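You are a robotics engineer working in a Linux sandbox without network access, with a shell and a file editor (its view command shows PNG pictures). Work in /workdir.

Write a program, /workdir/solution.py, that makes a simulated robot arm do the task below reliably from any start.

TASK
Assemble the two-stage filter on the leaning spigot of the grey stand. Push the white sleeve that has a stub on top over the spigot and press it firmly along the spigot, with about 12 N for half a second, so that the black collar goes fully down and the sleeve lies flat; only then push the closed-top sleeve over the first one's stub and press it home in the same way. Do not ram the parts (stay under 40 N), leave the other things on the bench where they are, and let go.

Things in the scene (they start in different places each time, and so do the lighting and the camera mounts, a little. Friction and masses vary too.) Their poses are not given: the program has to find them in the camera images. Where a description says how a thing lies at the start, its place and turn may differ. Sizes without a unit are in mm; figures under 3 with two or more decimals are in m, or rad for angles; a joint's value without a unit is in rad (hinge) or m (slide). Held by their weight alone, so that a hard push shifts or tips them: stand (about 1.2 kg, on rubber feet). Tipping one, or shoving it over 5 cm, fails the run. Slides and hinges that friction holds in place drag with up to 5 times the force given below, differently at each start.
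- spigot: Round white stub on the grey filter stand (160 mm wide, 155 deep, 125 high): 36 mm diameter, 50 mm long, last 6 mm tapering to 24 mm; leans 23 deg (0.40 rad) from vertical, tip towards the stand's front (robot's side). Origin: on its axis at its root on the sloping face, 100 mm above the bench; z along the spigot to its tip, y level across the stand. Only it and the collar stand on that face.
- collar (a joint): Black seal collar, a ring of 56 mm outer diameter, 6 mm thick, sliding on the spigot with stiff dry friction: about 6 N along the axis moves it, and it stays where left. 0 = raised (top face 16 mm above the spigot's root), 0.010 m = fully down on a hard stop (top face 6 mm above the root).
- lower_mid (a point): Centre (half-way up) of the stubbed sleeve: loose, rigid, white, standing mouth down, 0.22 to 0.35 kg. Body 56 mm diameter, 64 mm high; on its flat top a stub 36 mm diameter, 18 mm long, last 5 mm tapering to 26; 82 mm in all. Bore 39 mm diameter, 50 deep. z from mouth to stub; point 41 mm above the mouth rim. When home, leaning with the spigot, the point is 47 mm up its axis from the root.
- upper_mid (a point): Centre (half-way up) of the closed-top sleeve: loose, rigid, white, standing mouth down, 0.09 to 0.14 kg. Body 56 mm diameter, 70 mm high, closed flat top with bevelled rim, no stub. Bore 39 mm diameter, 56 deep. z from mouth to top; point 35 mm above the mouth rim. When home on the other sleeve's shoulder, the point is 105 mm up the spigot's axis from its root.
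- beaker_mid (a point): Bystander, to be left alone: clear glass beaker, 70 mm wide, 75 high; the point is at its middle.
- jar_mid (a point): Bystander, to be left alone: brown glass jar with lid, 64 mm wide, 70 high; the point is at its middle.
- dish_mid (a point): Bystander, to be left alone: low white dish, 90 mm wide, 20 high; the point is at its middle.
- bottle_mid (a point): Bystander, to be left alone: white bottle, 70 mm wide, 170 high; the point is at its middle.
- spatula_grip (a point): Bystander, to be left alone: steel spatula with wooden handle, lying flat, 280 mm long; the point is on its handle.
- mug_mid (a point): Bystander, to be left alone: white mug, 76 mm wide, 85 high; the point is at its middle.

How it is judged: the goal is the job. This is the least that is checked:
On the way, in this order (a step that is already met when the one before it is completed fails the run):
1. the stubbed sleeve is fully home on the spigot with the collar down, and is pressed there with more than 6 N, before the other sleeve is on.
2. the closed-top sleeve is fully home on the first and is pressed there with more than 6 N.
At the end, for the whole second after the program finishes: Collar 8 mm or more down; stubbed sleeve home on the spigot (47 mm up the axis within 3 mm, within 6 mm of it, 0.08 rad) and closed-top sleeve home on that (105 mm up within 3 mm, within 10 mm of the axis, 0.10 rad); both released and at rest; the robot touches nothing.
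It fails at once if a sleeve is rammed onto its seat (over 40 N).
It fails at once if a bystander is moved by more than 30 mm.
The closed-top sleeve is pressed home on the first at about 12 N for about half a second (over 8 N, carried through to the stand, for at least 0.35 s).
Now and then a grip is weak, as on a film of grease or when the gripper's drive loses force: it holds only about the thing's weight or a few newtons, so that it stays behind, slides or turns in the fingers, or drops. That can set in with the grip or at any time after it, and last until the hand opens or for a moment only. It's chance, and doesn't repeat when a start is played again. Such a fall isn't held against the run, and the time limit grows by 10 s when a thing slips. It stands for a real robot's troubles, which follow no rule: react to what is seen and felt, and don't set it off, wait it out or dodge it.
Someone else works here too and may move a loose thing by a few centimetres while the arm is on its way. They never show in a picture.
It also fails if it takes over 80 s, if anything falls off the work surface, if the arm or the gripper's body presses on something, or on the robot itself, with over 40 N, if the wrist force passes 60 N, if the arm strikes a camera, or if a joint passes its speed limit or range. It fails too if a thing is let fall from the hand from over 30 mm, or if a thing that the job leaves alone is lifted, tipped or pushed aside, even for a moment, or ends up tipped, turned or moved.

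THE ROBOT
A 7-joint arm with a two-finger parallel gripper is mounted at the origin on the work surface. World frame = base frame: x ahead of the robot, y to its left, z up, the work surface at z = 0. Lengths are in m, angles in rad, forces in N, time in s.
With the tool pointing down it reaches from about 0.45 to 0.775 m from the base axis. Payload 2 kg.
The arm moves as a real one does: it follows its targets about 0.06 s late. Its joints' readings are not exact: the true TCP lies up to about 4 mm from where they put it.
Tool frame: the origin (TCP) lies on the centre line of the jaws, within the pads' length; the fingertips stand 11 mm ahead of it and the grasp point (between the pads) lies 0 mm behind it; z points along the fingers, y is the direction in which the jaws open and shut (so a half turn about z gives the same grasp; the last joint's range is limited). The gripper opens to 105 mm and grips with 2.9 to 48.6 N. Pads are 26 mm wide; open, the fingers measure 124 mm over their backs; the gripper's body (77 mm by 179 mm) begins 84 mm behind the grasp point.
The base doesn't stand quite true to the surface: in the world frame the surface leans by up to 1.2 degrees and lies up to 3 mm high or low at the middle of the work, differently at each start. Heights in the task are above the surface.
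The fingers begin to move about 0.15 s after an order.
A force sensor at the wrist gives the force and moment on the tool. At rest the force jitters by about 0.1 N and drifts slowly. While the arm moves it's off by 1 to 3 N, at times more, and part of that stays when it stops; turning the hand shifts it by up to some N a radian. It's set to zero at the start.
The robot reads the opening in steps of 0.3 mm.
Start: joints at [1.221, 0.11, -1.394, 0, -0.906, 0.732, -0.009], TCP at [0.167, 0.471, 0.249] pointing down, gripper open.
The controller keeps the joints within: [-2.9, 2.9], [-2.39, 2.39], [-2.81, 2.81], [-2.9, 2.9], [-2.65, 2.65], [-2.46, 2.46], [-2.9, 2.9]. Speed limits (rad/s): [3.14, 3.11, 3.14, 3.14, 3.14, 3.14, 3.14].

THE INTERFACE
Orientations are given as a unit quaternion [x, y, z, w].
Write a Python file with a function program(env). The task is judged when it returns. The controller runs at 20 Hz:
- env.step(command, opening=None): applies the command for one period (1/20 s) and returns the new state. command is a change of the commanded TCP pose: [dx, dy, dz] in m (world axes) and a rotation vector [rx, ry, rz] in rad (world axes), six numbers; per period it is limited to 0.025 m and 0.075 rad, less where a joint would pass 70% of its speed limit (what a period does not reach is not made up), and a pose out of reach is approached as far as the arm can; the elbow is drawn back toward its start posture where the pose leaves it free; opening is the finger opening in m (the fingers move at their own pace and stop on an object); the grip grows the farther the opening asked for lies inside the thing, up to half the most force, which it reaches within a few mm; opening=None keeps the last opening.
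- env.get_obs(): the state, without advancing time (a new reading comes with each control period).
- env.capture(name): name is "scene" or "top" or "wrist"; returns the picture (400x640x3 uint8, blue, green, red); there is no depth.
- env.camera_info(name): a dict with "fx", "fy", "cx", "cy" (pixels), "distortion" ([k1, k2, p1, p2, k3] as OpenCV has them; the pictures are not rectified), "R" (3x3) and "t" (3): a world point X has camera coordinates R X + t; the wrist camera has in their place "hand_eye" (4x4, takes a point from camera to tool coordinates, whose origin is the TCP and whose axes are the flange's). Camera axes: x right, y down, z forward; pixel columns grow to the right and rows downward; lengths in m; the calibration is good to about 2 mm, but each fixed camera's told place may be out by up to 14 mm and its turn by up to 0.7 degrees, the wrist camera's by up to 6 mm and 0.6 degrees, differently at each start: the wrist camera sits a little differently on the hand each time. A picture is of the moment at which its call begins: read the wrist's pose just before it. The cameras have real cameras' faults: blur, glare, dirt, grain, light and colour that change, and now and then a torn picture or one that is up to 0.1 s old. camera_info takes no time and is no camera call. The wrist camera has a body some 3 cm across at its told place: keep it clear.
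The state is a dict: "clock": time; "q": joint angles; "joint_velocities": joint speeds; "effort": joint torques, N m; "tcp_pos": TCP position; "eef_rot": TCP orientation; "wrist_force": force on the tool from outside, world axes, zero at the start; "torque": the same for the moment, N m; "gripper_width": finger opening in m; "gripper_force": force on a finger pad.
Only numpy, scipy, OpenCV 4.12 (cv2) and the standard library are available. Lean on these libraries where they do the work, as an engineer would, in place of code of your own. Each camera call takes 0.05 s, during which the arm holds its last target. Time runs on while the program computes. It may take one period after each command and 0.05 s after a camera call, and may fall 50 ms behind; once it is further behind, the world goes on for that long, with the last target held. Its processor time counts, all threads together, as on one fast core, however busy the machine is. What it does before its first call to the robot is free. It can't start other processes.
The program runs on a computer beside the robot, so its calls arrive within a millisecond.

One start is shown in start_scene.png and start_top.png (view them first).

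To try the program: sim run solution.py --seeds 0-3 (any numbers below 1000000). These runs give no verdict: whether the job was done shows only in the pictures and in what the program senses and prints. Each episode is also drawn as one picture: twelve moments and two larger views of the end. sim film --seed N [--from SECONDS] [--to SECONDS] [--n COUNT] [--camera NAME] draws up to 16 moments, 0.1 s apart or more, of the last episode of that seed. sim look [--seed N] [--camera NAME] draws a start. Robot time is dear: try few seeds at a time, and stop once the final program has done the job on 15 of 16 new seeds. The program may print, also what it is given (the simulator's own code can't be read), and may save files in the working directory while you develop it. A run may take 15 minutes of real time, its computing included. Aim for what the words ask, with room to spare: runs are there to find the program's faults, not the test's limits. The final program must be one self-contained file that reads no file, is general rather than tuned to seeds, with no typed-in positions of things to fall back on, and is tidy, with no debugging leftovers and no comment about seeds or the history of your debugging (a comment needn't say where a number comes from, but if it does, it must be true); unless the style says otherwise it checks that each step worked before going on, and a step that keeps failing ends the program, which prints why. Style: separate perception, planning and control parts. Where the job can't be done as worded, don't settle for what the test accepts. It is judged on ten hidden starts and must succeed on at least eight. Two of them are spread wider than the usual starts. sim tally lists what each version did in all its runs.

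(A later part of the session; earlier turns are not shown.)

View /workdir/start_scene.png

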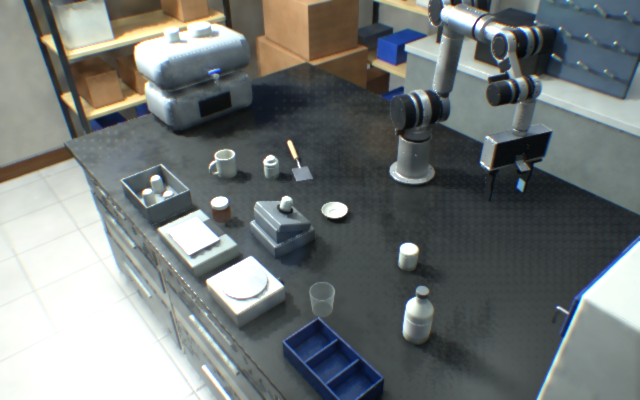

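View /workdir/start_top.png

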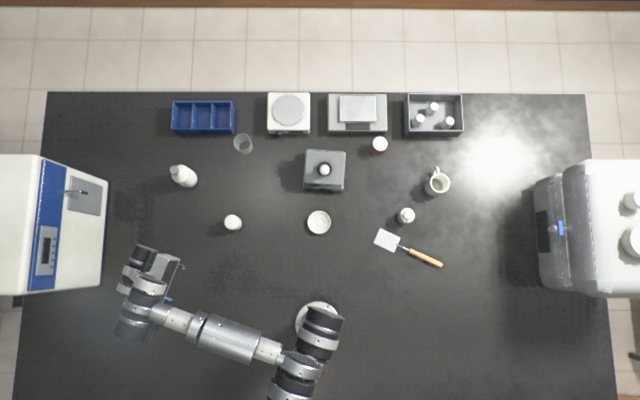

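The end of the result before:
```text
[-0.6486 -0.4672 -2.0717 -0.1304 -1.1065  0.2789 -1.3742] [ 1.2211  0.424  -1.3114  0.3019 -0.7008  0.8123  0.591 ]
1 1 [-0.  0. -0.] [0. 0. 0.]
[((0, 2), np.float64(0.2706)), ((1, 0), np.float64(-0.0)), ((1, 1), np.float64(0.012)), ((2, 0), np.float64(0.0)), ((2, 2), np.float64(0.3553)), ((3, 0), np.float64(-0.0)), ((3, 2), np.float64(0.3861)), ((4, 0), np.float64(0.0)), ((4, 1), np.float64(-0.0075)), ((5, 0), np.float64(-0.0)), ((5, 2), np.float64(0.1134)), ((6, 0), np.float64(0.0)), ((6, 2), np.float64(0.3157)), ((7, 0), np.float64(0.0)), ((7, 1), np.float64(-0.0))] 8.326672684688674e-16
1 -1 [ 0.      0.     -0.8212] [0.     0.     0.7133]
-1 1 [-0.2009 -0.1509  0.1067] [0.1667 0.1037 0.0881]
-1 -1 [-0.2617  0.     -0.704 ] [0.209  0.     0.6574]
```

```bash
cd /workdir; cat > solution.py <<'E'
"""Assemble the two-stage filter on the leaning spigot of the stand.

Perception fits 3D outline models to wrist-camera pictures, planning turns the poses found into
hand poses, control moves the arm and regulates contact, and the job ties the three together.
Each sleeve is slid on in the fingers, let go, and pressed home with the closed fingertips, so
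that the press does not depend on the grip. Lengths are in m unless marked as mm.
"""
from dataclasses import dataclass, field

import cv2
import numpy as np
from scipy.optimize import least_squares
from scipy.spatial.transform import Rotation

cv2.setNumThreads(1)

MM = 1e-3
UP = np.array([0.0, 0.0, 1.0])


class Failure(Exception):
    """The job cannot go on."""


class Setback(Exception):
    """An attempt went wrong and may be repeated."""


# ================================================================================================
# Geometry: poses are 4x4 matrices
# ================================================================================================

def pose(position=(0, 0, 0), rotation=np.eye(3)):
    out = np.eye(4)
    out[:3, :3], out[:3, 3] = rotation, position
    return out


def turn(rotvec):
    return cv2.Rodrigues(np.asarray(rotvec, float))[0]


def inverse(frame):
    return pose(-frame[:3, :3].T @ frame[:3, 3], frame[:3, :3].T)


def apply(frame, points):
    return points @ frame[:3, :3].T + frame[:3, 3]


def shifted(frame, offset):
    return pose(frame[:3, 3] + offset, frame[:3, :3])


def at_height(frame, height):
    return pose([*frame[:2, 3], height], frame[:3, :3])


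def nudged(frame, delta):
    """The frame shifted by delta[:3] and turned about its origin by delta[3:], in parent axes."""
    return pose(frame[:3, 3] + delta[:3], turn(delta[3:]) @ frame[:3, :3])


def difference(goal, start):
    """The delta that nudges start to goal."""
    return np.r_[goal[:3, 3] - start[:3, 3], Rotation.from_matrix(goal[:3, :3] @ start[:3, :3].T).as_rotvec()]


def unit(vector):
    return vector / np.maximum(np.linalg.norm(vector, axis=-1, keepdims=True), 1e-12)


def heading(frame):
    """Yaw of a frame whose y axis is about level."""
    return float(np.arctan2(-frame[0, 1], frame[1, 1]))


def bearing(point):
    return float(np.arctan2(point[1], point[0]))


def gap(a, b):
    """Distance between two points, seen from above."""
    return float(np.linalg.norm(a[:2] - b[:2]))


def grid(reach, step):
    ticks = step * np.arange(-round(reach / step), round(reach / step) + 1)
    return np.stack(np.meshgrid(ticks, ticks, [0.0]), -1).reshape(-1, 3)


# ================================================================================================
# Models of the things
# ================================================================================================

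LEAN = 0.40
ROOT_HEIGHT = 100 * MM
FACE_SIZE = np.array([125, 150, 0]) * MM    # the stand's sloping face, measured in pictures
SLEEVE_RADIUS = 28 * MM


class Shape:
    """A thing made of coaxial convex solids of revolution, and the edges it shows to an eye.

    solids: profiles of (radius, height) in mm, from bottom to top.
    polarity: for each solid +1 if it is brighter than its background, -1 if darker, 0 if unknown.
    creases: {(radius, height): polarity} for corners that also show within the outline.
    rim: (radius, height) of the circle by which the thing is first spotted from above.
    lines: further edge points, as rows of point, tangent, outward direction and polarity.
    """

    def __init__(self, name, solids, polarity, creases, rim, lines=np.zeros((0, 10))):
        self.name, self.polarity, self.lines = name, polarity, lines
        self.solids = [np.array(solid, float) * MM for solid in solids]
        self.rim = np.array(rim) * MM
        self.radius, self.height = np.vstack(self.solids).max(0)
        rings = []
        for solid, sign in zip(solids, polarity):
            capped = np.array([(0, solid[0][1]), *solid, (0, solid[-1][1])], float)
            faces = unit(np.diff(capped, axis=0)[:, ::-1] * [1, -1])
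            for i, corner in enumerate(solid):
                angles = np.linspace(0, 2 * np.pi, int(1.6 * corner[0]), endpoint=False)
                row = [*np.array(corner) * MM, *faces[i], *faces[i + 1], sign,
                       corner in creases, creases.get(corner, 0), i == 0 and corner[1] > 1]
                rings.append(np.c_[np.cos(angles), np.sin(angles), np.tile(row, (len(angles), 1))])
        self.rings = np.vstack(rings)

    def middle(self, place):
        return apply(place, self.height / 2 * UP)

    def edges(self, eye):
        """Visible edge points, their tangents, their outward directions and their polarities."""
        c, s, r, z, r_below, z_below, r_above, z_above, sign, crease, crease_sign, foot = self.rings.T
        points = np.c_[r * c, r * s, z]
        sight = eye - points
        radial = sight[:, 0] * c + sight[:, 1] * s
        below = r_below * radial + z_below * sight[:, 2] > 0
        above = r_above * radial + z_above * sight[:, 2] > 0
        outline = (below != above) & ~((foot > 0) & below)
        spread = r_below + r_above
        rows = np.c_[points, -s, c, 0 * c, spread * c, spread * s, z_below + z_above,
                     np.where(outline, sign, crease_sign)]
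        rows = np.vstack([rows[outline | (below & above & (crease > 0))], *self._limbs(eye), self.lines])
        rows = rows[~self._hides(rows[:, :3], eye)]
        return rows[:, :3], rows[:, 3:6], rows[:, 6:9], rows[:, 9]

    def _limbs(self, eye):
        """The straight outlines of the cylindrical parts."""
        distance = np.hypot(eye[0], eye[1])
        for solid, sign in zip(self.solids, self.polarity):
            for (r0, z0), (r1, z1) in zip(solid, solid[1:]):
                if r0 == r1 and distance > 1.05 * r0:
                    count = int((z1 - z0) * distance / np.linalg.norm(eye - z0 * UP) / (4 * MM))
                    for angle in bearing(eye) + np.array([-1, 1]) * np.arccos(r0 / distance):
                        c, s = np.cos(angle), np.sin(angle)
                        rows = np.tile([r0 * c, r0 * s, 0, 0, 0, 1, c, s, 0, sign], (count, 1))
                        rows[:, 2] = np.linspace(z0, z1, count + 2)[1:-1]
                        yield rows

    def _hides(self, points, eye):
        """Which points lie behind the thing's own body."""
        sight = eye - points
        rise = np.where(np.abs(sight[:, 2]) < 1e-9, 1e-9, sight[:, 2])
        nearest = -np.sum(points[:, :2] * sight[:, :2], 1) / (np.sum(sight[:, :2] ** 2, 1) + 1e-12)
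        hidden = np.zeros(len(points), bool)
        for solid in self.solids:
            for (r0, z0), (r1, z1) in zip(solid, solid[1:]):
                if z1 > z0:
                    ends = (np.array([[z0 + 0.2 * MM], [z1 - 0.2 * MM]]) - points[:, 2]) / rise
                    enter, leave = np.maximum(ends.min(0), 0), np.minimum(ends.max(0), 1)
                    closest = points[:, :2] + np.clip(nearest, enter, leave)[:, None] * sight[:, :2]
                    hidden |= (enter < leave) & (np.hypot(*closest.T) < min(r0, r1) - 0.4 * MM)
        return hidden


def face_edges():
    """The four edges of the stand's sloping face, in the spigot's frame."""
    x, y, _ = np.eye(3)
    return np.array([[*(out + step * along) * FACE_SIZE / 2 - 0.7 * MM * UP, *along, *out, 0]
                     for out, along in ((x, y), (-x, y), (y, x), (-y, x))
                     for step in np.linspace(-0.88, 0.88, 22)])


STUBBED = Shape("stubbed sleeve", [[(20, 1), (28, 1), (28, 64)], [(18, 64), (18, 77), (13, 82)]],
                [1, 0], {(20, 1): 0, (28, 64): 0}, rim=(28, 64))
CLOSED = Shape("closed-top sleeve", [[(20, 1), (28, 1), (28, 65), (23, 70)]], [1], {(20, 1): 0}, rim=(27, 66))
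BARE_STAND = Shape("stand", [[(28, 10), (28, 16)], [(18, 16), (18, 44), (12, 50)]],
                   [-1, 1], {}, rim=(27, 16), lines=face_edges())
LOADED_STAND = Shape("stand", [[(28, 2), (28, 70)], [(18, 70), (18, 83), (13, 88)]],
                     [0, 0], {(28, 70): 0}, rim=(28, 70), lines=face_edges())
BYSTANDERS = [
    Shape("jar", [[(32, 0), (32, 70)]], [0], {(32, 70): 0}, rim=(32, 70)),
    Shape("mug", [[(38, 0), (38, 85)]], [1], {(38, 85): 0}, rim=(38, 85)),
    Shape("beaker", [[(31, 0), (35, 75)]], [1], {(35, 75): 0}, rim=(35, 75)),
    Shape("dish", [[(30, 0), (45, 20)]], [1], {(45, 20): 0}, rim=(45, 20)),
    Shape("bottle", [[(35, 0), (35, 115), (16, 145)], [(17, 150), (17, 170)]], [1, 0], {}, rim=(17, 170)),
]


@dataclass(frozen=True)
class Stage:
    """One sleeve's assembly; heights are along the spigot's axis, from its root."""
    sleeve: Shape
    stand: Shape    # how the stand looks before this sleeve is on
    tip: float      # the end of the pin that the sleeve goes over
    seat: float     # where its mouth comes to rest unpressed
    home: float     # where its mouth is when pressed home


STAGES = [Stage(STUBBED, BARE_STAND, 50 * MM, 16 * MM, 6 * MM),
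          Stage(CLOSED, LOADED_STAND, 88 * MM, 70 * MM, 70 * MM)]


def stand_rotation(yaw):
    return turn(yaw * UP) @ turn([0, -LEAN, 0])


def lying_pose(shape, middle, yaw):
    """A sleeve on its side, with its top towards yaw."""
    rotation = turn(yaw * UP) @ turn([0, np.pi / 2, 0])
    return pose([*middle[:2], SLEEVE_RADIUS] - rotation[:, 2] * shape.height / 2, rotation)


def is_upright(place):
    return place[2, 2] > 0.9


# ================================================================================================
# Perception
# ================================================================================================

MOUNT_SPREAD = np.array([3.5 * MM] * 3 + [0.006] * 3)
SEARCH_AREA = np.array([[0.20, -0.66], [0.80, 0.66]])
CELL = 2 * MM
SURE = 0.55     # edge support from which a thing counts as seen
FAINT = 0.35    # enough for a thing at the place where it is expected
STUB_RELIEF = 0.04


class Camera:
    """The wrist camera's lens and mount; the mount is refined during the run."""

    def __init__(self, info, size=(640, 400)):
        self.matrix = np.array([[info["fx"], 0, info["cx"]], [0, info["fy"], info["cy"]], [0, 0, 1]])
        self.maps = cv2.initUndistortRectifyMap(self.matrix, np.asarray(info["distortion"], float), None,
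                                                self.matrix, size, cv2.CV_32FC1)
        self.told_mount = np.array(info["hand_eye"])
        self.mount = self.told_mount

    def pixels(self, points):
        depth = np.maximum(points[..., 2:], 1e-3)
        return points[..., :2] / depth * self.matrix.diagonal()[:2] + self.matrix[:2, 2]


def hand_parts(opening):
    """Corners of the boxes that stand between the camera and the scene, in the tool frame."""
    jaw = opening / 2 / MM
    boxes = [((-54, 0), (-13, 21), (-97, -92)), ((-10, 14), (-95, 95), (-92, -86))]
    for side in (-1, 1):
        boxes += [((-14, 14), (side * (jaw + 1), side * (jaw + 11)), (-84, 12)),
                  ((-14, 14), (side * jaw, side * (jaw + 42)), (-86, -76))]
    return [np.stack(np.meshgrid(*box), -1).reshape(-1, 3) * MM for box in boxes]


class View:
    """One undistorted picture, its brightness gradient and the hand pose it was taken from."""

    def __init__(self, camera, picture, tool, opening):
        self.camera, self.tool = camera, tool
        grey = cv2.remap(picture.astype(np.float32).mean(2), *camera.maps, cv2.INTER_LINEAR,
                         borderMode=cv2.BORDER_REPLICATE)
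        self.grey = cv2.GaussianBlur(grey, (0, 0), 0.8)
        self.gradient = np.dstack(gradients(self.grey))
        strength = cv2.magnitude(*cv2.split(self.gradient))
        self.noise = 1.0 + 2.0 * float(np.median(strength[::3, ::3]))
        self.direction = self.gradient / np.sqrt(strength ** 2 + self.noise ** 2)[..., None]
        self.free = np.zeros(grey.shape, np.uint8)
        self.free[4:-4, 4:-4] = 1
        for corners in hand_parts(opening):
            self.cover(apply(tool, corners))

    @property
    def frame(self):
        return self.tool @ self.camera.mount

    def project(self, points):
        return self.camera.pixels(apply(inverse(self.frame), points))

    def cover(self, points):
        """Ignore the part of the picture that a convex body hides."""
        cv2.fillConvexPoly(self.free, cv2.convexHull(self.project(points).astype(np.int32)), 0)
        self.direction[self.free == 0] = 0

    def sees(self, pixels):
        return sample(self.free, pixels, cv2.INTER_NEAREST) > 0

    def outline(self, shape, place):
        """The shape's edge points in its own frame, with their pixels, normals and polarities."""
        points, tangents, outward, polarity = shape.edges(apply(inverse(place), self.frame[:3, 3]))
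        pixels, ahead, outside = self.project(apply(place, points + np.array([0 * points, tangents, outward]) * MM))
        normals = unit(ahead - pixels)[:, ::-1] * [1, -1]
        normals *= np.where(np.sum(normals * (outside - pixels), 1) < 0, -1, 1)[:, None]
        return points, pixels, normals, polarity

    def search(self, shape, place, shifts=np.zeros((1, 3))):
        """The shift of the pose at which the picture's edges agree best with the shape's."""
        points, _, normals, polarity = self.outline(shape, place)
        pixels = self.project(apply(place, points) + shifts[:, None])
        direction = sample(self.direction, pixels)
        across = -np.sum(direction * normals, 2)
        along = direction[..., 0] * normals[:, 1] - direction[..., 1] * normals[:, 0]
        agreement = np.where(across * polarity < 0, 0.3, 1.0) * across ** 2 - along ** 2
        seen = self.sees(pixels).mean(1)
        scores = agreement.mean(1) / np.maximum(seen, 0.55)
        best = scores.argmax()
        return Sighting(shape, shifted(place, shifts[best]), float(scores[best]), float(seen[best]))

    def match(self, shape, place, reach):
        """For each edge point the best edge within reach pixels: point, pixel, normal, weight."""
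        points, pixels, normals, polarity = self.outline(shape, place)
        steps = np.arange(-reach, reach + 0.1, 0.5)
        trail = pixels[:, None] + steps[:, None] * normals[:, None]
        gradient = sample(self.gradient, trail)
        across = -np.sum(gradient * normals[:, None], 2)
        strength = np.abs(across) ** 3 / (np.sum(gradient ** 2, 2) + 1e-6)
        strength *= np.where(across * polarity[:, None] < 0, 0.3, 1.0)
        left, middle, right = strength[:, :-2], strength[:, 1:-1], strength[:, 2:]
        merit = np.sqrt(middle) * np.exp(-0.5 * (steps[1:-1] / (0.7 * reach)) ** 2)
        merit *= (middle >= left) & (middle > right) & self.sees(trail[:, 1:-1])
        peak = np.arange(len(points)), merit.argmax(1)
        curvature = np.minimum((left + right - 2 * middle)[peak], -1e-6)
        offset = steps[1:-1][peak[1]] + 0.25 * (left - right)[peak] / curvature
        good = (merit[peak] > 0) & (middle[peak] > 0.7 * self.noise) & self.sees(pixels[None])[0]
        weight = middle[peak] / np.hypot(middle[peak], 2 * self.noise)
        return points[good], (pixels + offset[:, None] * normals)[good], normals[good], weight[good]

    def from_above(self, height, area):
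        """Brightness and visibility on a level plane, in cells of CELL."""
        plane = np.array([[CELL, 0, area[0, 0]], [0, CELL, area[0, 1]], [0, 0, height], [0, 0, 1]])
        homography = self.camera.matrix @ inverse(self.frame)[:3] @ plane
        size = tuple(int(n) for n in (area[1] - area[0]) / CELL)
        flags = cv2.INTER_LINEAR | cv2.WARP_INVERSE_MAP
        return (cv2.warpPerspective(self.grey, homography, size, flags=flags, borderMode=cv2.BORDER_REPLICATE),
                cv2.warpPerspective(self.free, homography, size, flags=flags))


@dataclass
class Sighting:
    shape: Shape
    place: np.ndarray
    score: float        # agreement of the outline with the picture's edges, up to 1
    seen: float = 1.0   # share of the outline that is in sight

    @property
    def middle(self):
        return self.shape.middle(self.place)


def best(sightings):
    return max(sightings, key=lambda sighting: sighting.score, default=None)


def gradients(image):
    return [cv2.Scharr(image, cv2.CV_32F, *order, scale=1 / 32) for order in ((1, 0), (0, 1))]


def sample(image, pixels, interpolation=cv2.INTER_LINEAR):
    return cv2.remap(image, pixels.astype(np.float32), None, interpolation)


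def fit(shape, place, views, spread, reaches=(5, 3, 2), calibrate=False):
    """Refine a pose so that the shape's edges fall on the pictures' edges.

    spread holds the standard deviations of the first guess: three shifts and three turns, in
    world axes. With calibrate, the camera's mount is fitted as well.
    """
    camera, guess = views[0].camera, place
    sigma = np.r_[spread, MOUNT_SPREAD] if calibrate else np.array(spread, float)

    def unpack(x):
        delta = x * sigma
        return nudged(guess, delta[:6]), nudged(camera.told_mount, delta[6:]) if calibrate else camera.mount

    def residuals(x, matches, scale):
        trial, mount = unpack(x)
        rows = [x]
        for view, (points, pixels, normals, weight) in zip(views, matches):
            miss = camera.pixels(apply(inverse(view.tool @ mount) @ trial, points)) - pixels
            miss = np.sum(miss * normals, 1) / scale
            rows.append(0.6 * weight * np.sign(miss) * np.sqrt(np.log1p(miss ** 2)))
        return np.concatenate(rows)

    x = np.zeros(len(sigma))
    for reach in reaches:
        matches = [view.match(shape, place, reach) for view in views]
        x = least_squares(residuals, x, args=(matches, reach / 4), method="lm", ftol=1e-3, xtol=1e-3,
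                          x_scale=1.0, max_nfev=12 * len(x)).x
        place, camera.mount = unpack(x)
    return Sighting(shape, place, float(np.mean([view.search(shape, place).score for view in views])))


def peaks(score, floor, count, area):
    rows, columns = np.nonzero((score == cv2.dilate(score, np.ones((9, 9), np.uint8))) & (score > floor))
    order = np.argsort(-score[rows, columns])[:count]
    return area[0] + CELL * np.c_[columns[order], rows[order]]


def circles(view, radius, height, count, area):
    """Centres of the level circles of that radius and height that stand out most."""
    grey, free = view.from_above(height, area)
    gx, gy = gradients(grey)
    norm = free / (gx ** 2 + gy ** 2 + (2 * view.noise) ** 2)
    half = int(radius / CELL) + 3
    y, x = np.mgrid[-half:half + 1, -half:half + 1].astype(np.float32)
    ring = np.exp(-0.5 * (np.hypot(x, y) - radius / CELL) ** 2)
    ring /= ring.sum() * (x ** 2 + y ** 2 + 1e-6)
    score = (cv2.filter2D((gx ** 2 - gy ** 2) * norm, -1, (x ** 2 - y ** 2) * ring)
             + cv2.filter2D(2 * gx * gy * norm, -1, 2 * x * y * ring))
    return peaks(score, 0.15, count, area)


def bright_patches(view, count, area):
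    """Centres of sleeve-sized patches that are brighter than their surroundings."""
    grey, free = view.from_above(SLEEVE_RADIUS, area)
    free = free.astype(np.float32)
    small, large = (cv2.GaussianBlur(np.log(grey + 10) * free, (0, 0), size / CELL)
                    / (cv2.GaussianBlur(free, (0, 0), size / CELL) + 1e-6) for size in (16 * MM, 36 * MM))
    return peaks((small - large) * free, 0.04, count, area)


def distinct(items, spacing, position=lambda item: item):
    kept = []
    for item in items:
        if all(gap(position(item), position(other)) > spacing for other in kept):
            kept.append(item)
    return kept


def ranked(sightings):
    return distinct(sorted(sightings, key=lambda s: -s.score), 40 * MM, lambda s: s.middle)


def confirm(shape, place, views):
    """Score a pose in all the views that see it, letting each view be a little out."""
    found = [view.search(shape, place, grid(9 * MM, 1.5 * MM)) for view in views]
    weights = np.array([max(sighting.seen - 0.4, 1e-6) for sighting in found])
    position = np.average([sighting.place[:3, 3] for sighting in found], 0, weights)
    score = weights @ [sighting.score for sighting in found] / max(weights.sum(), 0.4)
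    return Sighting(shape, pose(position, place[:3, :3]), float(score))


def around(point, reach):
    return np.array([point[:2] - reach, point[:2] + reach])


def find_upright(shape, views, count=4, area=SEARCH_AREA):
    spots = distinct([spot for view in views for spot in circles(view, *shape.rim, count, area)], 8 * MM)
    return ranked(confirm(shape, pose([*spot, 0]), views) for spot in spots)


def find_lying(shape, views, is_free, area=SEARCH_AREA):
    spots = [(spot, view) for view in views for spot in bright_patches(view, 10, area) if is_free(spot)]
    found = []
    for spot, view in distinct(spots, 15 * MM, lambda item: item[0]):
        rough = best(view.search(shape, lying_pose(shape, spot, yaw), grid(15 * MM, 2.5 * MM))
                     for yaw in np.arange(-np.pi, np.pi, np.pi / 12))
        if rough.score > FAINT:
            found.append(confirm(shape, fit(shape, rough.place, [view], LYING_SPREAD).place, views))
    return ranked(found)


LYING_SPREAD = [5 * MM, 5 * MM, 2 * MM, 0.01, 0.01, 0.15]
UPRIGHT_SPREAD = [4 * MM, 4 * MM, 2.5 * MM, 0.003, 0.003, 0.001]


def find_stand(shape, views, area=SEARCH_AREA):
    radius, height = shape.rim
    found = []
    for view in views:
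        for spot in circles(view, radius, ROOT_HEIGHT + height * np.cos(LEAN), 5, area):
            places = [pose([*(spot - height * rotation[:2, 2]), ROOT_HEIGHT], rotation)
                      for rotation in map(stand_rotation, np.arange(-1.0, 1.01, 0.1))]
            found.append(best(view.search(shape, place, grid(3 * MM, 1.5 * MM)) for place in places))
    found.sort(key=lambda sighting: -sighting.score)
    return best(confirm(shape, sighting.place, views) for sighting in found[:4])


def top_relief(place, views):
    """Relative variation of brightness over a standing sleeve's top: high with a stub, else low."""
    disc = grid(19 * MM, 2 * MM)
    disc = disc[np.linalg.norm(disc, axis=1) < 19 * MM] + CLOSED.height * UP
    reliefs = []
    for view in views:
        sighting = view.search(CLOSED, place, grid(9 * MM, 1 * MM))
        pixels = view.project(apply(sighting.place, disc))[None]
        if sighting.score > 0.45 and view.sees(pixels).mean() > 0.9:
            values = sample(view.grey, pixels)[view.sees(pixels)]
            reliefs.append(values.std() / values.mean())
    return float(np.median(reliefs)) if reliefs else STUB_RELIEF


def find_in_hand(shape, view, expected):
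    """The held sleeve's pose in the tool frame, and whether it has slipped from the expected one."""
    tool = view.tool
    in_jaw_plane = tool[:3, [0, 2, 1]].T
    spread = np.r_[[2.5 * MM] * 3, [0.015] * 3]
    kept = fit(shape, tool @ expected, [view], spread, (4, 3, 2))
    shifts = (grid(24 * MM, 2 * MM) + [0, 16 * MM, 0]) @ in_jaw_plane
    rough = best(view.search(shape, tool @ pose(rotation=turn([0, angle, 0])) @ expected, shifts)
                 for angle in np.arange(-0.9, 0.91, 0.1))
    moved = fit(shape, rough.place, [view], spread * [1, 1, 1, 3, 3, 3], (4, 3, 2))
    change = difference(moved.place, tool @ expected)
    far = np.linalg.norm(change[:3]) > 7 * MM or np.linalg.norm(change[3:]) > 0.09
    slipped = far and moved.score > max(kept.score + 0.08, FAINT)
    return inverse(tool) @ (moved if slipped else kept).place, slipped


def body_points(shape, place):
    return apply(place, np.c_[shape.rings[:, :2] * (shape.rings[:, 2:3] + 2 * MM), shape.rings[:, 3]])


# ================================================================================================
# Planning
# ================================================================================================

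FINGERTIP = 11 * MM
GRASP_HEIGHT = 38 * MM      # about the sleeves' centre of mass
OPEN, RELEASE, SQUEEZE, SHUT = 90 * MM, 76 * MM, 45 * MM, 0.0
TRAVEL_HEIGHT = 0.25
SHOULDER, HAND_LENGTH = 0.27 * UP, 0.316    # fitted to the arm's joint and TCP readings
HAND_POINTS = MM * np.array(
    [(x, y, z) for x in (-13, 13) for y in (-55, -45, 45, 55) for z in (11, -15, -45)]
    + [(x, y, z) for x in (-39, 0, 39) for y in range(-90, 91, 30) for z in (-80, -140)]
    + [(x, y, z) for x in (-45, 45) for y in (-45, 45) for z in (-220, -320)]
    + [(-55, 0, -90), (-97, -24, -150), (-97, -24, -185)])


@dataclass
class World:
    """What is known about the bench."""
    stand: np.ndarray = None
    bystanders: list = field(default_factory=list)
    sleeves: dict = field(default_factory=dict)     # poses of those that are loose on the bench

    def clearance(self, points, ignore=None):
        """Least distance from the points to anything on the bench but the sleeve to ignore."""
        level = pose([*self.stand[:2, 3], 0], turn(heading(self.stand) * UP))
        local = apply(inverse(level), points)
        prisms = [(np.max(np.abs(local[:, :2]) - 85 * MM, 1), 127 * MM),
                  (np.hypot(local[:, 0] + 20 * MM, local[:, 1]) - 42 * MM, 195 * MM)]
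        things = [(s.middle, s.shape.radius, s.shape.height) for s in self.bystanders]
        things += [(shape.middle(place), 35 * MM, shape.height)
                   for shape, place in self.sleeves.items() if shape is not ignore]
        prisms += [(np.linalg.norm(points[:, :2] - centre[:2], axis=1) - radius, height)
                   for centre, radius, height in things]
        return float(min(np.maximum(side, points[:, 2] - height).min() for side, height in prisms))


def hand_rotation(yaw, tilt=0.0):
    """Fingers down and camera towards yaw; with a positive tilt the fingers point that way too."""
    return turn(yaw * UP) @ turn([0, np.pi - tilt, 0])


def survey_poses():
    """Three high views that together take in the part of the bench within reach."""
    return [pose([0.38, y, 0.47], hand_rotation(0.2 * y, 0.30)) for y in (0.40, 0.08, -0.24)]


def viewpoint(camera, target, rotation, distance, pixel):
    """The hand pose from which the target appears at that pixel and distance."""
    ray = np.linalg.solve(camera.matrix, [*pixel, 1.0]) * distance
    return pose(target - rotation @ apply(camera.mount, ray), rotation)


def calibration_poses(camera, stand):
    """Views of the stand turned widely enough to tell its pose from the camera's mounting error."""
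    return [viewpoint(camera, stand[:3, 3], hand_rotation(heading(stand) + yaw, tilt), 0.31, (335, 125))
            for yaw, tilt in ((-0.8, 0.1), (0.0, 0.45), (0.8, 0.1))]


def overreach(tool):
    """How far the wrist is outside its comfortable distance from the shoulder."""
    distance = np.linalg.norm(apply(tool, -HAND_LENGTH * UP) - SHOULDER)
    return max(0.28 - distance, distance - 0.78, 0.0)


def hand_cost(world, tool, sleeve):
    clearance = world.clearance(apply(tool, HAND_POINTS), sleeve)
    return 100 * max(25 * MM - clearance, 0) + 200 * overreach(tool)


def yaws_near(point):
    return bearing(point) + np.linspace(-1.6, 1.6, 17)


def plan_upright_grasp(world, sleeve):
    """The grasp from above with the most room, turned no further from the stand than it needs."""
    point = apply(world.sleeves[sleeve], GRASP_HEIGHT * UP)
    return min((pose(point, hand_rotation(yaw)) for yaw in yaws_near(point)),
               key=lambda tool: hand_cost(world, tool, sleeve) + 0.3 * abs(heading(tool) - heading(world.stand)))


def plan_lying_grasp(world, sleeve):
    """A grasp across a lying sleeve, slanted towards its mouth so that it can be stood up."""
    place = world.sleeves[sleeve]
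    point = apply(place, GRASP_HEIGHT * UP)
    options = []
    for side in (1, -1):
        yaw = bearing(-side * place[:3, 2])
        if abs(yaw - bearing(point)) < 2.2:
            for tilt in (0.9, 0.75, 0.6, 0.45, 0.3):
                tool = pose(point, hand_rotation(yaw, side * tilt))
                options.append((hand_cost(world, tool, sleeve) + abs(tilt - 0.78) + 0.1 * abs(yaw), tool))
    return min(options, key=lambda option: option[0])[1]


def plan_set_down(world, sleeve, held, near):
    """The hand pose that stands the held sleeve on a free spot near the given point."""
    tilt = np.arctan2(-held[0, 2], -held[2, 2])
    body = body_points(sleeve, np.eye(4))[::6]
    options = []
    for spot in np.array([*near[:2], 0]) + grid(0.12, 0.06):
        if 0.42 < np.linalg.norm(spot) < 0.68 and spot[0] < 0.62:
            crowding = max(35 * MM - world.clearance(body + spot, sleeve), 0)
            for yaw in yaws_near(spot)[::2]:
                rotation = hand_rotation(yaw, tilt)
                tool = pose(spot - rotation @ held[:3, 3], rotation)
                cost = hand_cost(world, tool, sleeve) + 200 * crowding + 3 * gap(spot, near)
                options.append((cost + 0.1 * abs(yaw - bearing(spot)), tool))
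    if not options:
        raise Failure(f"no room to stand the {sleeve.name} on the bench")
    return min(options, key=lambda option: option[0])[1]


def over_spigot(stand, held, height, forward=0.0):
    """The hand pose that has the held sleeve's mouth at that height on the spigot's axis."""
    tilt = np.arctan2(-held[0, 2], -held[2, 2])
    rotation = stand[:3, :3] @ hand_rotation(0.0, tilt)
    return pose(apply(stand, np.array([-forward, 0, height])) - rotation @ held[:3, 3], rotation)


def route(start, goal, height):
    """Up, across and down; a large turn goes by way of the wrist's middle position."""
    corners = [at_height(start, max(height, start[2, 3])), at_height(goal, max(height, goal[2, 3])), goal]
    if abs(heading(goal) - heading(start)) > 2.4:
        halfway = (corners[0][:3, 3] + corners[1][:3, 3]) / 2
        corners.insert(1, pose(halfway, hand_rotation((heading(goal) + heading(start)) / 2)))
    return corners


# ================================================================================================
# Control
# ================================================================================================

PERIOD = 0.05
TOUCH_FORCE, PRESS_FORCE, MOST_FORCE = 3.5, 12.0, 32.0
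PRESS_PERIODS = 12


def smooth_path(corners, speed, turn_rate=1.1, ramp=7):
    """One pose per period along the corners, filtered so that the speed changes gently."""
    samples = []
    for start, goal in zip(corners, corners[1:]):
        delta = difference(goal, start)
        duration = max(np.linalg.norm(delta[:3]) / speed, np.linalg.norm(delta[3:]) / turn_rate)
        count = int(np.ceil(duration / PERIOD - 1e-6))
        samples += [nudged(start, delta * (i + 1) / count) for i in range(count)]
    samples = np.array([corners[0]] * (ramp - 1) + samples + [corners[-1]] * ramp)
    window = np.hanning(ramp + 2)[1:-1]
    blend = np.lib.stride_tricks.sliding_window_view(samples, ramp, axis=0) @ (window / window.sum())
    return [pose(m[:3, 3], r) for m, r in zip(blend, Rotation.from_matrix(blend[:, :3, :3]).as_matrix())]


class Arm:
    def __init__(self, env):
        self.env = env
        self.read(env.get_obs())
        self.target, self.zero = self.tool, np.zeros(3)

    def read(self, state):
        self.tool = pose(state["tcp_pos"], Rotation.from_quat(state["eef_rot"]).as_matrix())
        self.raw_force = np.array(state["wrist_force"])
        self.width, self.clock = state["gripper_width"], state["clock"]

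    @property
    def force(self):
        return self.raw_force - self.zero

    @property
    def has_sleeve(self):
        return abs(self.width - 2 * SLEEVE_RADIUS) < 4 * MM

    def step(self, target=None, opening=None):
        target = self.target if target is None else target
        self.read(self.env.step(difference(target, self.target), opening))
        self.target = target

    def wait(self, periods, opening=None):
        for _ in range(periods):
            self.step(opening=opening)

    def tare(self):
        readings = []
        for _ in range(3):
            self.step()
            readings.append(self.raw_force)
        self.zero = np.mean(readings, 0)

    def settle(self):
        self.wait(2)
        for _ in range(6):
            before = self.tool
            self.step()
            if np.linalg.norm(self.tool[:3, 3] - before[:3, 3]) < 0.4 * MM:
                break

    def move(self, *corners, speed=0.4, opening=None, stop=lambda: False):
        """Go through the corners; False if the stop condition ended the move early."""
        for _ in range(3):
            for target in smooth_path([self.target, *corners], speed):
                self.step(target, opening)
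                if stop():
                    return False
            self.settle()
            error = difference(self.target, self.tool)
            if np.linalg.norm(error[:3]) < 7 * MM and np.linalg.norm(error[3:]) < 0.03:
                return True
            # The controller drops what a period does not reach: go on from where the arm is.
            self.wait(4)
            self.target, corners = self.tool, corners[-1:]
        raise Setback("the arm cannot reach its goal")

    def pushed(self, limit):
        """A stop condition: the wrist force has changed by more than limit from what it is now."""
        start = self.raw_force
        return lambda: np.linalg.norm(self.raw_force - start) > limit

    def grip(self, opening):
        self.wait(4, opening)
        for _ in range(30):
            before = self.width
            self.step()
            if abs(self.width - before) < 0.4 * MM:
                break

    def creep(self, axis, speed, slack=2.5):
        """One period down the axis, giving way to sideways forces above slack."""
        sideways = self.force - (self.force @ axis) * axis
        give = np.clip((np.linalg.norm(sideways) - slack) * 0.1 * MM, 0, 0.7 * MM)
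        self.step(shifted(self.target, unit(sideways) * give - axis * speed * PERIOD))

    def feel(self, axis, height, floor, speed_at):
        """Creep down the axis until something is touched (True) or height() is at floor."""
        for _ in range(200):
            if self.force @ axis > TOUCH_FORCE or height() < floor:
                break
            self.creep(axis, speed_at(height()))
        return self.force @ axis > TOUCH_FORCE

    def slide_on(self, axis, mouth, stage):
        """Slide the held sleeve over its pin down to its seat; False if it jams on the way."""
        def speed_at(height):
            if height < stage.seat + 4 * MM:
                return 8 * MM
            return 14 * MM if -8 * MM < height - stage.tip < 4 * MM else 20 * MM

        for _ in range(40):
            if not self.feel(axis, mouth, stage.seat - 5 * MM, speed_at) or mouth() < stage.seat + 6 * MM:
                return True
            self.creep(axis, 4 * MM if self.force @ axis < 7 else 0.0, slack=1.0)
            if self.force @ axis < TOUCH_FORCE:
                self.feel(axis, mouth, mouth() - 2 * MM, lambda _: 8 * MM)
        return mouth() < stage.tip - 12 * MM

    def drive_home(self, axis, excess):
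        """Push the collar down to its hard stop; excess() is the estimated way still to go.

        The collar slides at a steady force, and the stop shows as a rise above that force.
        """
        drag, recent = 0.0, []
        for _ in range(240):
            force = self.force @ axis
            recent = (recent + [excess()])[-8:]
            if excess() > 3.5 * MM:
                drag, limit = max(force, 0.8 * drag + 0.2 * force), MOST_FORCE
            else:
                limit = np.clip(drag + 3.0, PRESS_FORCE - 1.5, MOST_FORCE)
            if force < limit:
                self.creep(axis, np.interp(force, [10, 24], [6 * MM, 2.5 * MM]), slack=4.0)
            else:
                self.step()
                if max(recent[-4:]) - min(recent[-4:]) < 0.15 * MM:
                    return

    def hold_press(self, axis):
        """Press with PRESS_FORCE for PRESS_PERIODS; False if that force could not be held."""
        held = 0
        for _ in range(100):
            error = PRESS_FORCE - self.force @ axis
            held = held + 1 if abs(error) < 2.5 else 0
            if held > PRESS_PERIODS:
                return True
            speed = 0.0 if abs(error) < 1.2 else np.clip(error * 0.9 * MM, -8 * MM, 5 * MM)
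            self.creep(axis, speed, slack=4.0)
        return False


# ================================================================================================
# The job
# ================================================================================================

ATTEMPTS = 5


class Job:
    def __init__(self, env):
        self.env = env
        self.arm = Arm(env)
        self.camera = Camera(env.camera_info("wrist"))
        self.world = World()

    def say(self, message):
        print(f"{self.arm.clock:5.1f} s  {message}")

    def run(self):
        self.survey()
        for stage in STAGES:
            for _ in range(ATTEMPTS):
                try:
                    self.assemble(stage)
                    break
                except Setback as setback:
                    self.say(f"{stage.sleeve.name}: {setback}")
            else:
                raise Failure(f"the {stage.sleeve.name} is not home after {ATTEMPTS} attempts")
        self.say("both sleeves are home and released")

    def assemble(self, stage):
        sleeve = stage.sleeve
        if not self.is_seated(stage):
            if sleeve not in self.world.sleeves:
                self.find_again(sleeve)
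            if not is_upright(self.world.sleeves[sleeve]):
                self.stand_up(sleeve)
            self.put_on(stage, self.pick(sleeve))
        self.press(stage)

    # ---- looking -------------------------------------------------------------------------------

    def look(self):
        self.arm.read(self.env.get_obs())
        return View(self.camera, self.env.capture("wrist"), self.arm.tool, self.arm.width)

    def look_from(self, tool, opening=SHUT):
        self.arm.move(*route(self.arm.target, tool, TRAVEL_HEIGHT), opening=opening)
        return self.look()

    def look_at(self, point, yaw, opening=SHUT, distance=0.32, tilt=0.1):
        return self.look_from(viewpoint(self.camera, point, hand_rotation(yaw, tilt), distance, (320, 150)), opening)

    def survey(self):
        """Find the stand, the sleeves and the bystanders, and calibrate the camera's mount."""
        for _ in range(3):
            views = [self.look_from(tool) for tool in survey_poses()]
            stand = find_stand(BARE_STAND, views)
            if stand is None or stand.score < FAINT:
                continue
            close = [self.look_from(tool) for tool in calibration_poses(self.camera, stand.place)]
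            stand = find_stand(BARE_STAND, close[1:2], around(stand.place[:3, 3], 0.12)) or stand
            stand = fit(BARE_STAND, stand.place, close, [8 * MM] * 3 + [0.012, 0.012, 0.1],
                        (10, 7, 5, 3, 2, 2), calibrate=True)
            if stand.score > 0.5:
                break
            self.camera.mount = self.camera.told_mount
        else:
            raise Failure("the stand cannot be found")
        self.world.stand = stand.place
        self.say(f"stand at {stand.place[:3, 3].round(3)}, turned {heading(stand.place):.2f} rad")
        self.sort_out(views, close)

    def sort_out(self, views, close):
        """Tell the two sleeves from the bystanders and from each other."""
        world = self.world
        others = [s for shape in BYSTANDERS for s in find_upright(shape, views, 3)[:2]
                  if s.score > 0.45 and gap(s.middle, world.stand[:3, 3]) > 0.1]
        sleeves = [s for s in find_upright(CLOSED, views) if s.score > 0.45
                   and all(s.score > other.score or gap(s.middle, other.middle) > 30 * MM for other in others)][:2]
        world.bystanders = [s for s in others if all(gap(s.middle, t.middle) > 50 * MM for t in sleeves)]
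        reliefs = [top_relief(s.place, views + close) for s in sleeves]
        if len(sleeves) == 2 and max(reliefs) < 2 * min(reliefs):
            reliefs = [top_relief(s.place, [self.look_at(s.middle, bearing(s.middle), tilt=0.5)]) for s in sleeves]
        divide = np.mean(reliefs) if len(sleeves) == 2 else STUB_RELIEF
        for sighting, relief in zip(sleeves, reliefs):
            shape = STUBBED if relief > divide else CLOSED
            world.sleeves[shape] = sighting.place
            self.say(f"{shape.name} at {sighting.place[:2, 3].round(3)}")

    def find_again(self, sleeve):
        """Search the bench, first below the hand, for a sleeve that is not where it was."""
        world = self.world

        def is_free(point):
            return world.clearance(np.array([[*point[:2], 0.01]]), sleeve) > 10 * MM

        below = self.arm.tool[:3, 3] * [1, 1, 0]
        first = viewpoint(self.camera, below, hand_rotation(bearing(below), 0.2), 0.5, (380, 170))
        for tools in ([first], survey_poses()):
            views = [self.look_from(tool) for tool in tools]
            found = find_upright(sleeve, views) + find_lying(sleeve, views, is_free)
            found = best(s for s in found if is_free(s.middle))
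            if found is not None and found.score > SURE:
                world.sleeves[sleeve] = found.place
                posture = "standing" if is_upright(found.place) else "lying"
                self.say(f"{sleeve.name} found {posture} at {found.middle[:2].round(3)}")
                return
        raise Setback("it is nowhere to be seen")

    def sight_upright(self, sleeve, view):
        """Update the standing sleeve's pose from a close view; returns how far it has moved."""
        known = self.world.sleeves.pop(sleeve)
        found = view.search(sleeve, known, grid(8 * MM, 1 * MM))
        if found.score < SURE:
            nearby = find_upright(sleeve, [view], area=around(known[:3, 3], 0.12))
            found = best([found] + [s for s in nearby if s.score > SURE])
        found = fit(sleeve, found.place, [view], UPRIGHT_SPREAD)
        if found.score < 0.45:
            raise Setback("it is not where it was")
        self.world.sleeves[sleeve] = pose(found.place[:3, 3])
        return gap(found.place[:3, 3], known[:3, 3])

    def sight_lying(self, sleeve):
        """Look at both ends of a lying sleeve, to fix its pose and to tell which is the mouth."""
        known = self.world.sleeves.pop(sleeve)
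        middle, yaw = sleeve.middle(known), bearing(known[:3, 2])
        facing = min((yaw, yaw - np.pi, yaw + np.pi), key=lambda angle: abs(angle - bearing(middle)))
        views = [self.look_at(middle, facing, tilt=tilt) for tilt in (0.55, -0.35)]
        starts = [best(views[0].search(sleeve, lying_pose(sleeve, middle, yaw + flip + angle), grid(20 * MM, 2 * MM))
                       for angle in (-0.2, -0.1, 0.0, 0.1, 0.2)) for flip in (0, np.pi)]
        found = best(fit(sleeve, start.place, views, LYING_SPREAD, (7, 5, 3, 2)) for start in starts)
        if found.score < 0.45:
            raise Setback("it is not lying where it seemed to")
        self.world.sleeves[sleeve] = found.place

    def sight_stand(self, stage, view):
        """Update the stand's pose from a view close to where the sleeve goes on."""
        stand = self.world.stand
        found = view.search(stage.stand, stand, grid(3 * MM, 1 * MM))
        spread = [2 * MM, 2 * MM, 1 * MM, 0.003, 0.003, 0.01]
        if found.score < 0.45:
            moved = find_stand(stage.stand, [view], around(stand[:3, 3], 0.12))
            if moved is not None and moved.score > found.score + 0.1:
                yaw = heading(moved.place) - heading(stand)
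                stand = pose([*moved.place[:2, 3], stand[2, 3]], turn(yaw * UP) @ stand[:3, :3])
                spread = [6 * MM, 6 * MM, 1 * MM, 0.003, 0.003, 0.1]
        found = fit(stage.stand, stand, [view], spread)
        if found.score > FAINT:
            self.world.stand = found.place
        return found.score > FAINT

    def is_seated(self, stage):
        """Whether the sleeve is seen on its pin from where the hand is."""
        if stage.sleeve in self.world.sleeves:
            return False
        stand = self.world.stand
        shifts = np.vstack([grid(2 * MM, 1 * MM) + z * MM * UP for z in range(-12, 13, 2)]) @ stand[:3, :3].T
        view = self.look()
        seated = view.search(stage.sleeve, stand @ pose(stage.seat * UP), shifts)
        return seated.score > FAINT

    # ---- handling ------------------------------------------------------------------------------

    def pick(self, sleeve):
        """Lift the standing sleeve just off the bench; returns its pose in the tool frame."""
        arm, world = self.arm, self.world
        grasp = plan_upright_grasp(world, sleeve)
        self.sight_upright(sleeve, self.look_at(grasp[:3, 3], heading(grasp), OPEN, distance=0.34, tilt=0.0))
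        for _ in range(3):
            grasp = plan_upright_grasp(world, sleeve)
            arm.move(at_height(grasp, sleeve.height + FINGERTIP + 18 * MM), opening=OPEN)
            if self.sight_upright(sleeve, self.look()) < 6 * MM:
                break
        grasp = pose(apply(world.sleeves[sleeve], GRASP_HEIGHT * UP), grasp[:3, :3])
        return self.take(sleeve, grasp)

    def take(self, sleeve, grasp):
        """Close in from the present pose, grip, lift a little and check the hold."""
        arm, start = self.arm, self.arm.target
        place = self.world.sleeves[sleeve]
        if not arm.move(grasp, speed=0.12, stop=arm.pushed(9.0)):
            arm.move(start, speed=0.2)
            raise Setback("the fingers touched something on the way in")
        arm.grip(SQUEEZE)
        if not arm.has_sleeve:
            arm.grip(OPEN)
            arm.move(start, speed=0.2)
            raise Setback("the fingers did not close on it")
        axis = arm.tool[:3, :3].T @ place[:3, 2]
        middle = apply(inverse(arm.tool) @ place, GRASP_HEIGHT * UP) * [1, 0, 1]
        held = pose(middle, turn([0, np.arctan2(axis[0], axis[2]), 0])) @ pose(-GRASP_HEIGHT * UP)
        arm.move(shifted(arm.target, 18 * MM * UP), speed=0.12)
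        held, slipped = find_in_hand(sleeve, self.look(), held)
        if slipped or not arm.has_sleeve:
            arm.move(grasp, speed=0.04, stop=arm.pushed(5.0))
            arm.grip(OPEN)
            arm.move(start, speed=0.2)
            raise Setback("it slipped as it was lifted")
        return held

    def carry(self, sleeve, goal, height):
        arm = self.arm
        if not arm.move(*route(arm.target, goal, height), speed=0.3, stop=lambda: not arm.has_sleeve):
            self.world.sleeves.pop(sleeve, None)
            arm.wait(10)
            raise Setback("it fell out of the fingers")

    def set_down(self, sleeve, held, near):
        """Stand the held sleeve on the bench, let go and back away."""
        arm = self.arm
        goal = plan_set_down(self.world, sleeve, held, near)
        self.carry(sleeve, shifted(goal, 15 * MM * UP), 0.21)
        arm.tare()
        arm.feel(UP, lambda: (arm.tool @ held)[2, 3], -10 * MM, lambda _: 15 * MM)
        self.world.sleeves[sleeve] = pose([*(arm.tool @ held)[:2, 3], 0])
        arm.grip(OPEN)
        arm.move(shifted(arm.target, 30 * MM * UP - 50 * MM * arm.target[:3, 2]), speed=0.2)

    def stand_up(self, sleeve):
        self.sight_lying(sleeve)
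        grasp = plan_lying_grasp(self.world, sleeve)
        back = shifted(grasp, 40 * MM * UP - 30 * MM * grasp[:3, 2])
        self.arm.move(*route(self.arm.target, back, 0.2), opening=OPEN)
        self.set_down(sleeve, self.take(sleeve, grasp), grasp[:3, 3])
        self.say(f"{sleeve.name} stood up again")

    def put_on(self, stage, held):
        """Carry the sleeve to the stand, slide it on and leave it with the fingers clear above it."""
        arm, world, sleeve = self.arm, self.world, stage.sleeve
        origin = world.sleeves.pop(sleeve)[:3, 3]
        tip_height = apply(world.stand, stage.tip * UP)[2]
        self.carry(sleeve, over_spigot(world.stand, held, stage.tip + 24 * MM, forward=45 * MM),
                   tip_height + 35 * MM + GRASP_HEIGHT)
        view = self.look()
        now_held, slipped = find_in_hand(sleeve, view, held)
        held = now_held if slipped else pose(now_held[:3, 3], held[:3, :3])
        view.cover(body_points(sleeve, view.tool @ held))
        if not self.sight_stand(stage, view):
            self.set_down(sleeve, held, origin)
            self.sight_stand(stage, self.look_at(world.stand[:3, 3], heading(world.stand), distance=0.42, tilt=LEAN))
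            raise Setback("the stand was not where it had been")
        if slipped:
            self.say(f"{sleeve.name} has slipped in the fingers")

        stand, axis = world.stand, world.stand[:3, 2]

        def mouth():
            return (inverse(stand) @ arm.tool @ held)[2, 3]

        arm.move(over_spigot(stand, held, stage.tip + 24 * MM), over_spigot(stand, held, stage.tip + 14 * MM),
                 speed=0.2)
        arm.tare()
        if not arm.slide_on(axis, mouth, stage):
            arm.move(over_spigot(stand, held, stage.tip + 30 * MM), speed=0.1)
            self.set_down(sleeve, held, origin)
            raise Setback("it jammed on the end of its pin")
        self.say(f"{sleeve.name} slid on to {mouth() / MM:.1f} mm")
        top = max(mouth(), stage.seat) + sleeve.height
        arm.wait(6, RELEASE)
        arm.move(pose(apply(stand, (top + FINGERTIP + 14 * MM) * UP), stand[:3, :3] @ hand_rotation(0.0)), speed=0.2)
        if not self.is_seated(stage):
            raise Setback("it is not on its pin")

    def press(self, stage):
        """Press the seated sleeve home with the closed fingertips, check its height and back away."""
        arm, stand, sleeve = self.arm, self.world.stand, stage.sleeve
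        axis, top = stand[:3, 2], stage.seat + sleeve.height

        def fingertips():
            return (inverse(stand) @ arm.tool)[2, 3] - FINGERTIP

        def excess():
            return fingertips() - stage.home - sleeve.height

        def above(height):
            return pose(apply(stand, (top + FINGERTIP + height) * UP), stand[:3, :3] @ hand_rotation(0.0))

        if np.linalg.norm(difference(above(14 * MM), arm.target)[:3]) > 5 * MM:
            arm.move(above(14 * MM), speed=0.1, stop=arm.pushed(9.0))
        arm.grip(SHUT)
        arm.tare()
        touched = arm.feel(axis, fingertips, stage.home + sleeve.height - 6 * MM,
                           lambda height: 16 * MM if height > top + 4 * MM else 6 * MM)
        pressed = False
        if touched:
            start = excess()
            if excess() > 4 * MM:
                arm.drive_home(axis, excess)
            peak = arm.force @ axis
            pressed = arm.hold_press(axis)
            self.say(f"{sleeve.name} pressed: {(start - excess()) / MM:.1f} mm of travel, "
                     f"{max(peak, PRESS_FORCE):.0f} N needed, held at {arm.force @ axis:.1f} N, "
                     f"{excess() / MM:+.1f} mm from its home height")
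        home = abs(excess()) < 4 * MM
        arm.move(above(40 * MM), speed=0.2)
        if not (pressed and home):
            raise Setback("it did not go home under the press")


def program(env):
    job = Job(env)
    try:
        job.run()
    except (Failure, Setback) as reason:
        job.say(f"stopped: {reason}")
E
cat > dev/wrap2.py <<'E'
_fih=find_in_hand
def find_in_hand(shape,view,expected):
    h,s=_fih(shape,view,expected)
    print('      inhand',s,(h[:3,3]*1e3).round(1),(expected[:3,3]*1e3).round(1),h[:3,2].round(3),'score %.2f seen %.2f'%(lambda x:(x.score,x.seen))(view.search(shape,view.tool@h)))
    return h,s
_fit=fit
def fit(shape,place,views,*a,**k):
    r=_fit(shape,place,views,*a,**k)
    print('        fit',shape.name,'%.2f'%r.score,(r.place[:3,3]*1e3).round(1),'d',(difference(r.place,place)*1e3).round(1), ((views[0].camera.mount-views[0].camera.told_mount)[:3,3]*1e3).round(1) if k else '')
    return r
_tr=top_relief
def top_relief(p,v):
    r=_tr(p,v);print('      relief %.3f'%r);return r
_se=View.search
def _search(self,shape,place,shifts=np.zeros((1,3))):
    r=_se(self,shape,place,shifts)
    if len(shifts)==325: print('      seated %.2f %.2f'%(r.score,r.seen),((r.place-place)[:3,3]@place[:3,:3]*1e3).round(0))
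    return r
View.search=_search
E
cat > dev/go.sh <<'E'
cd /workdir; cat solution.py dev/wrap2.py $2 dev/wrap.py > dev/run.py; sim run dev/run.py --seeds $1
E
sh dev/go.sh 2-5
```

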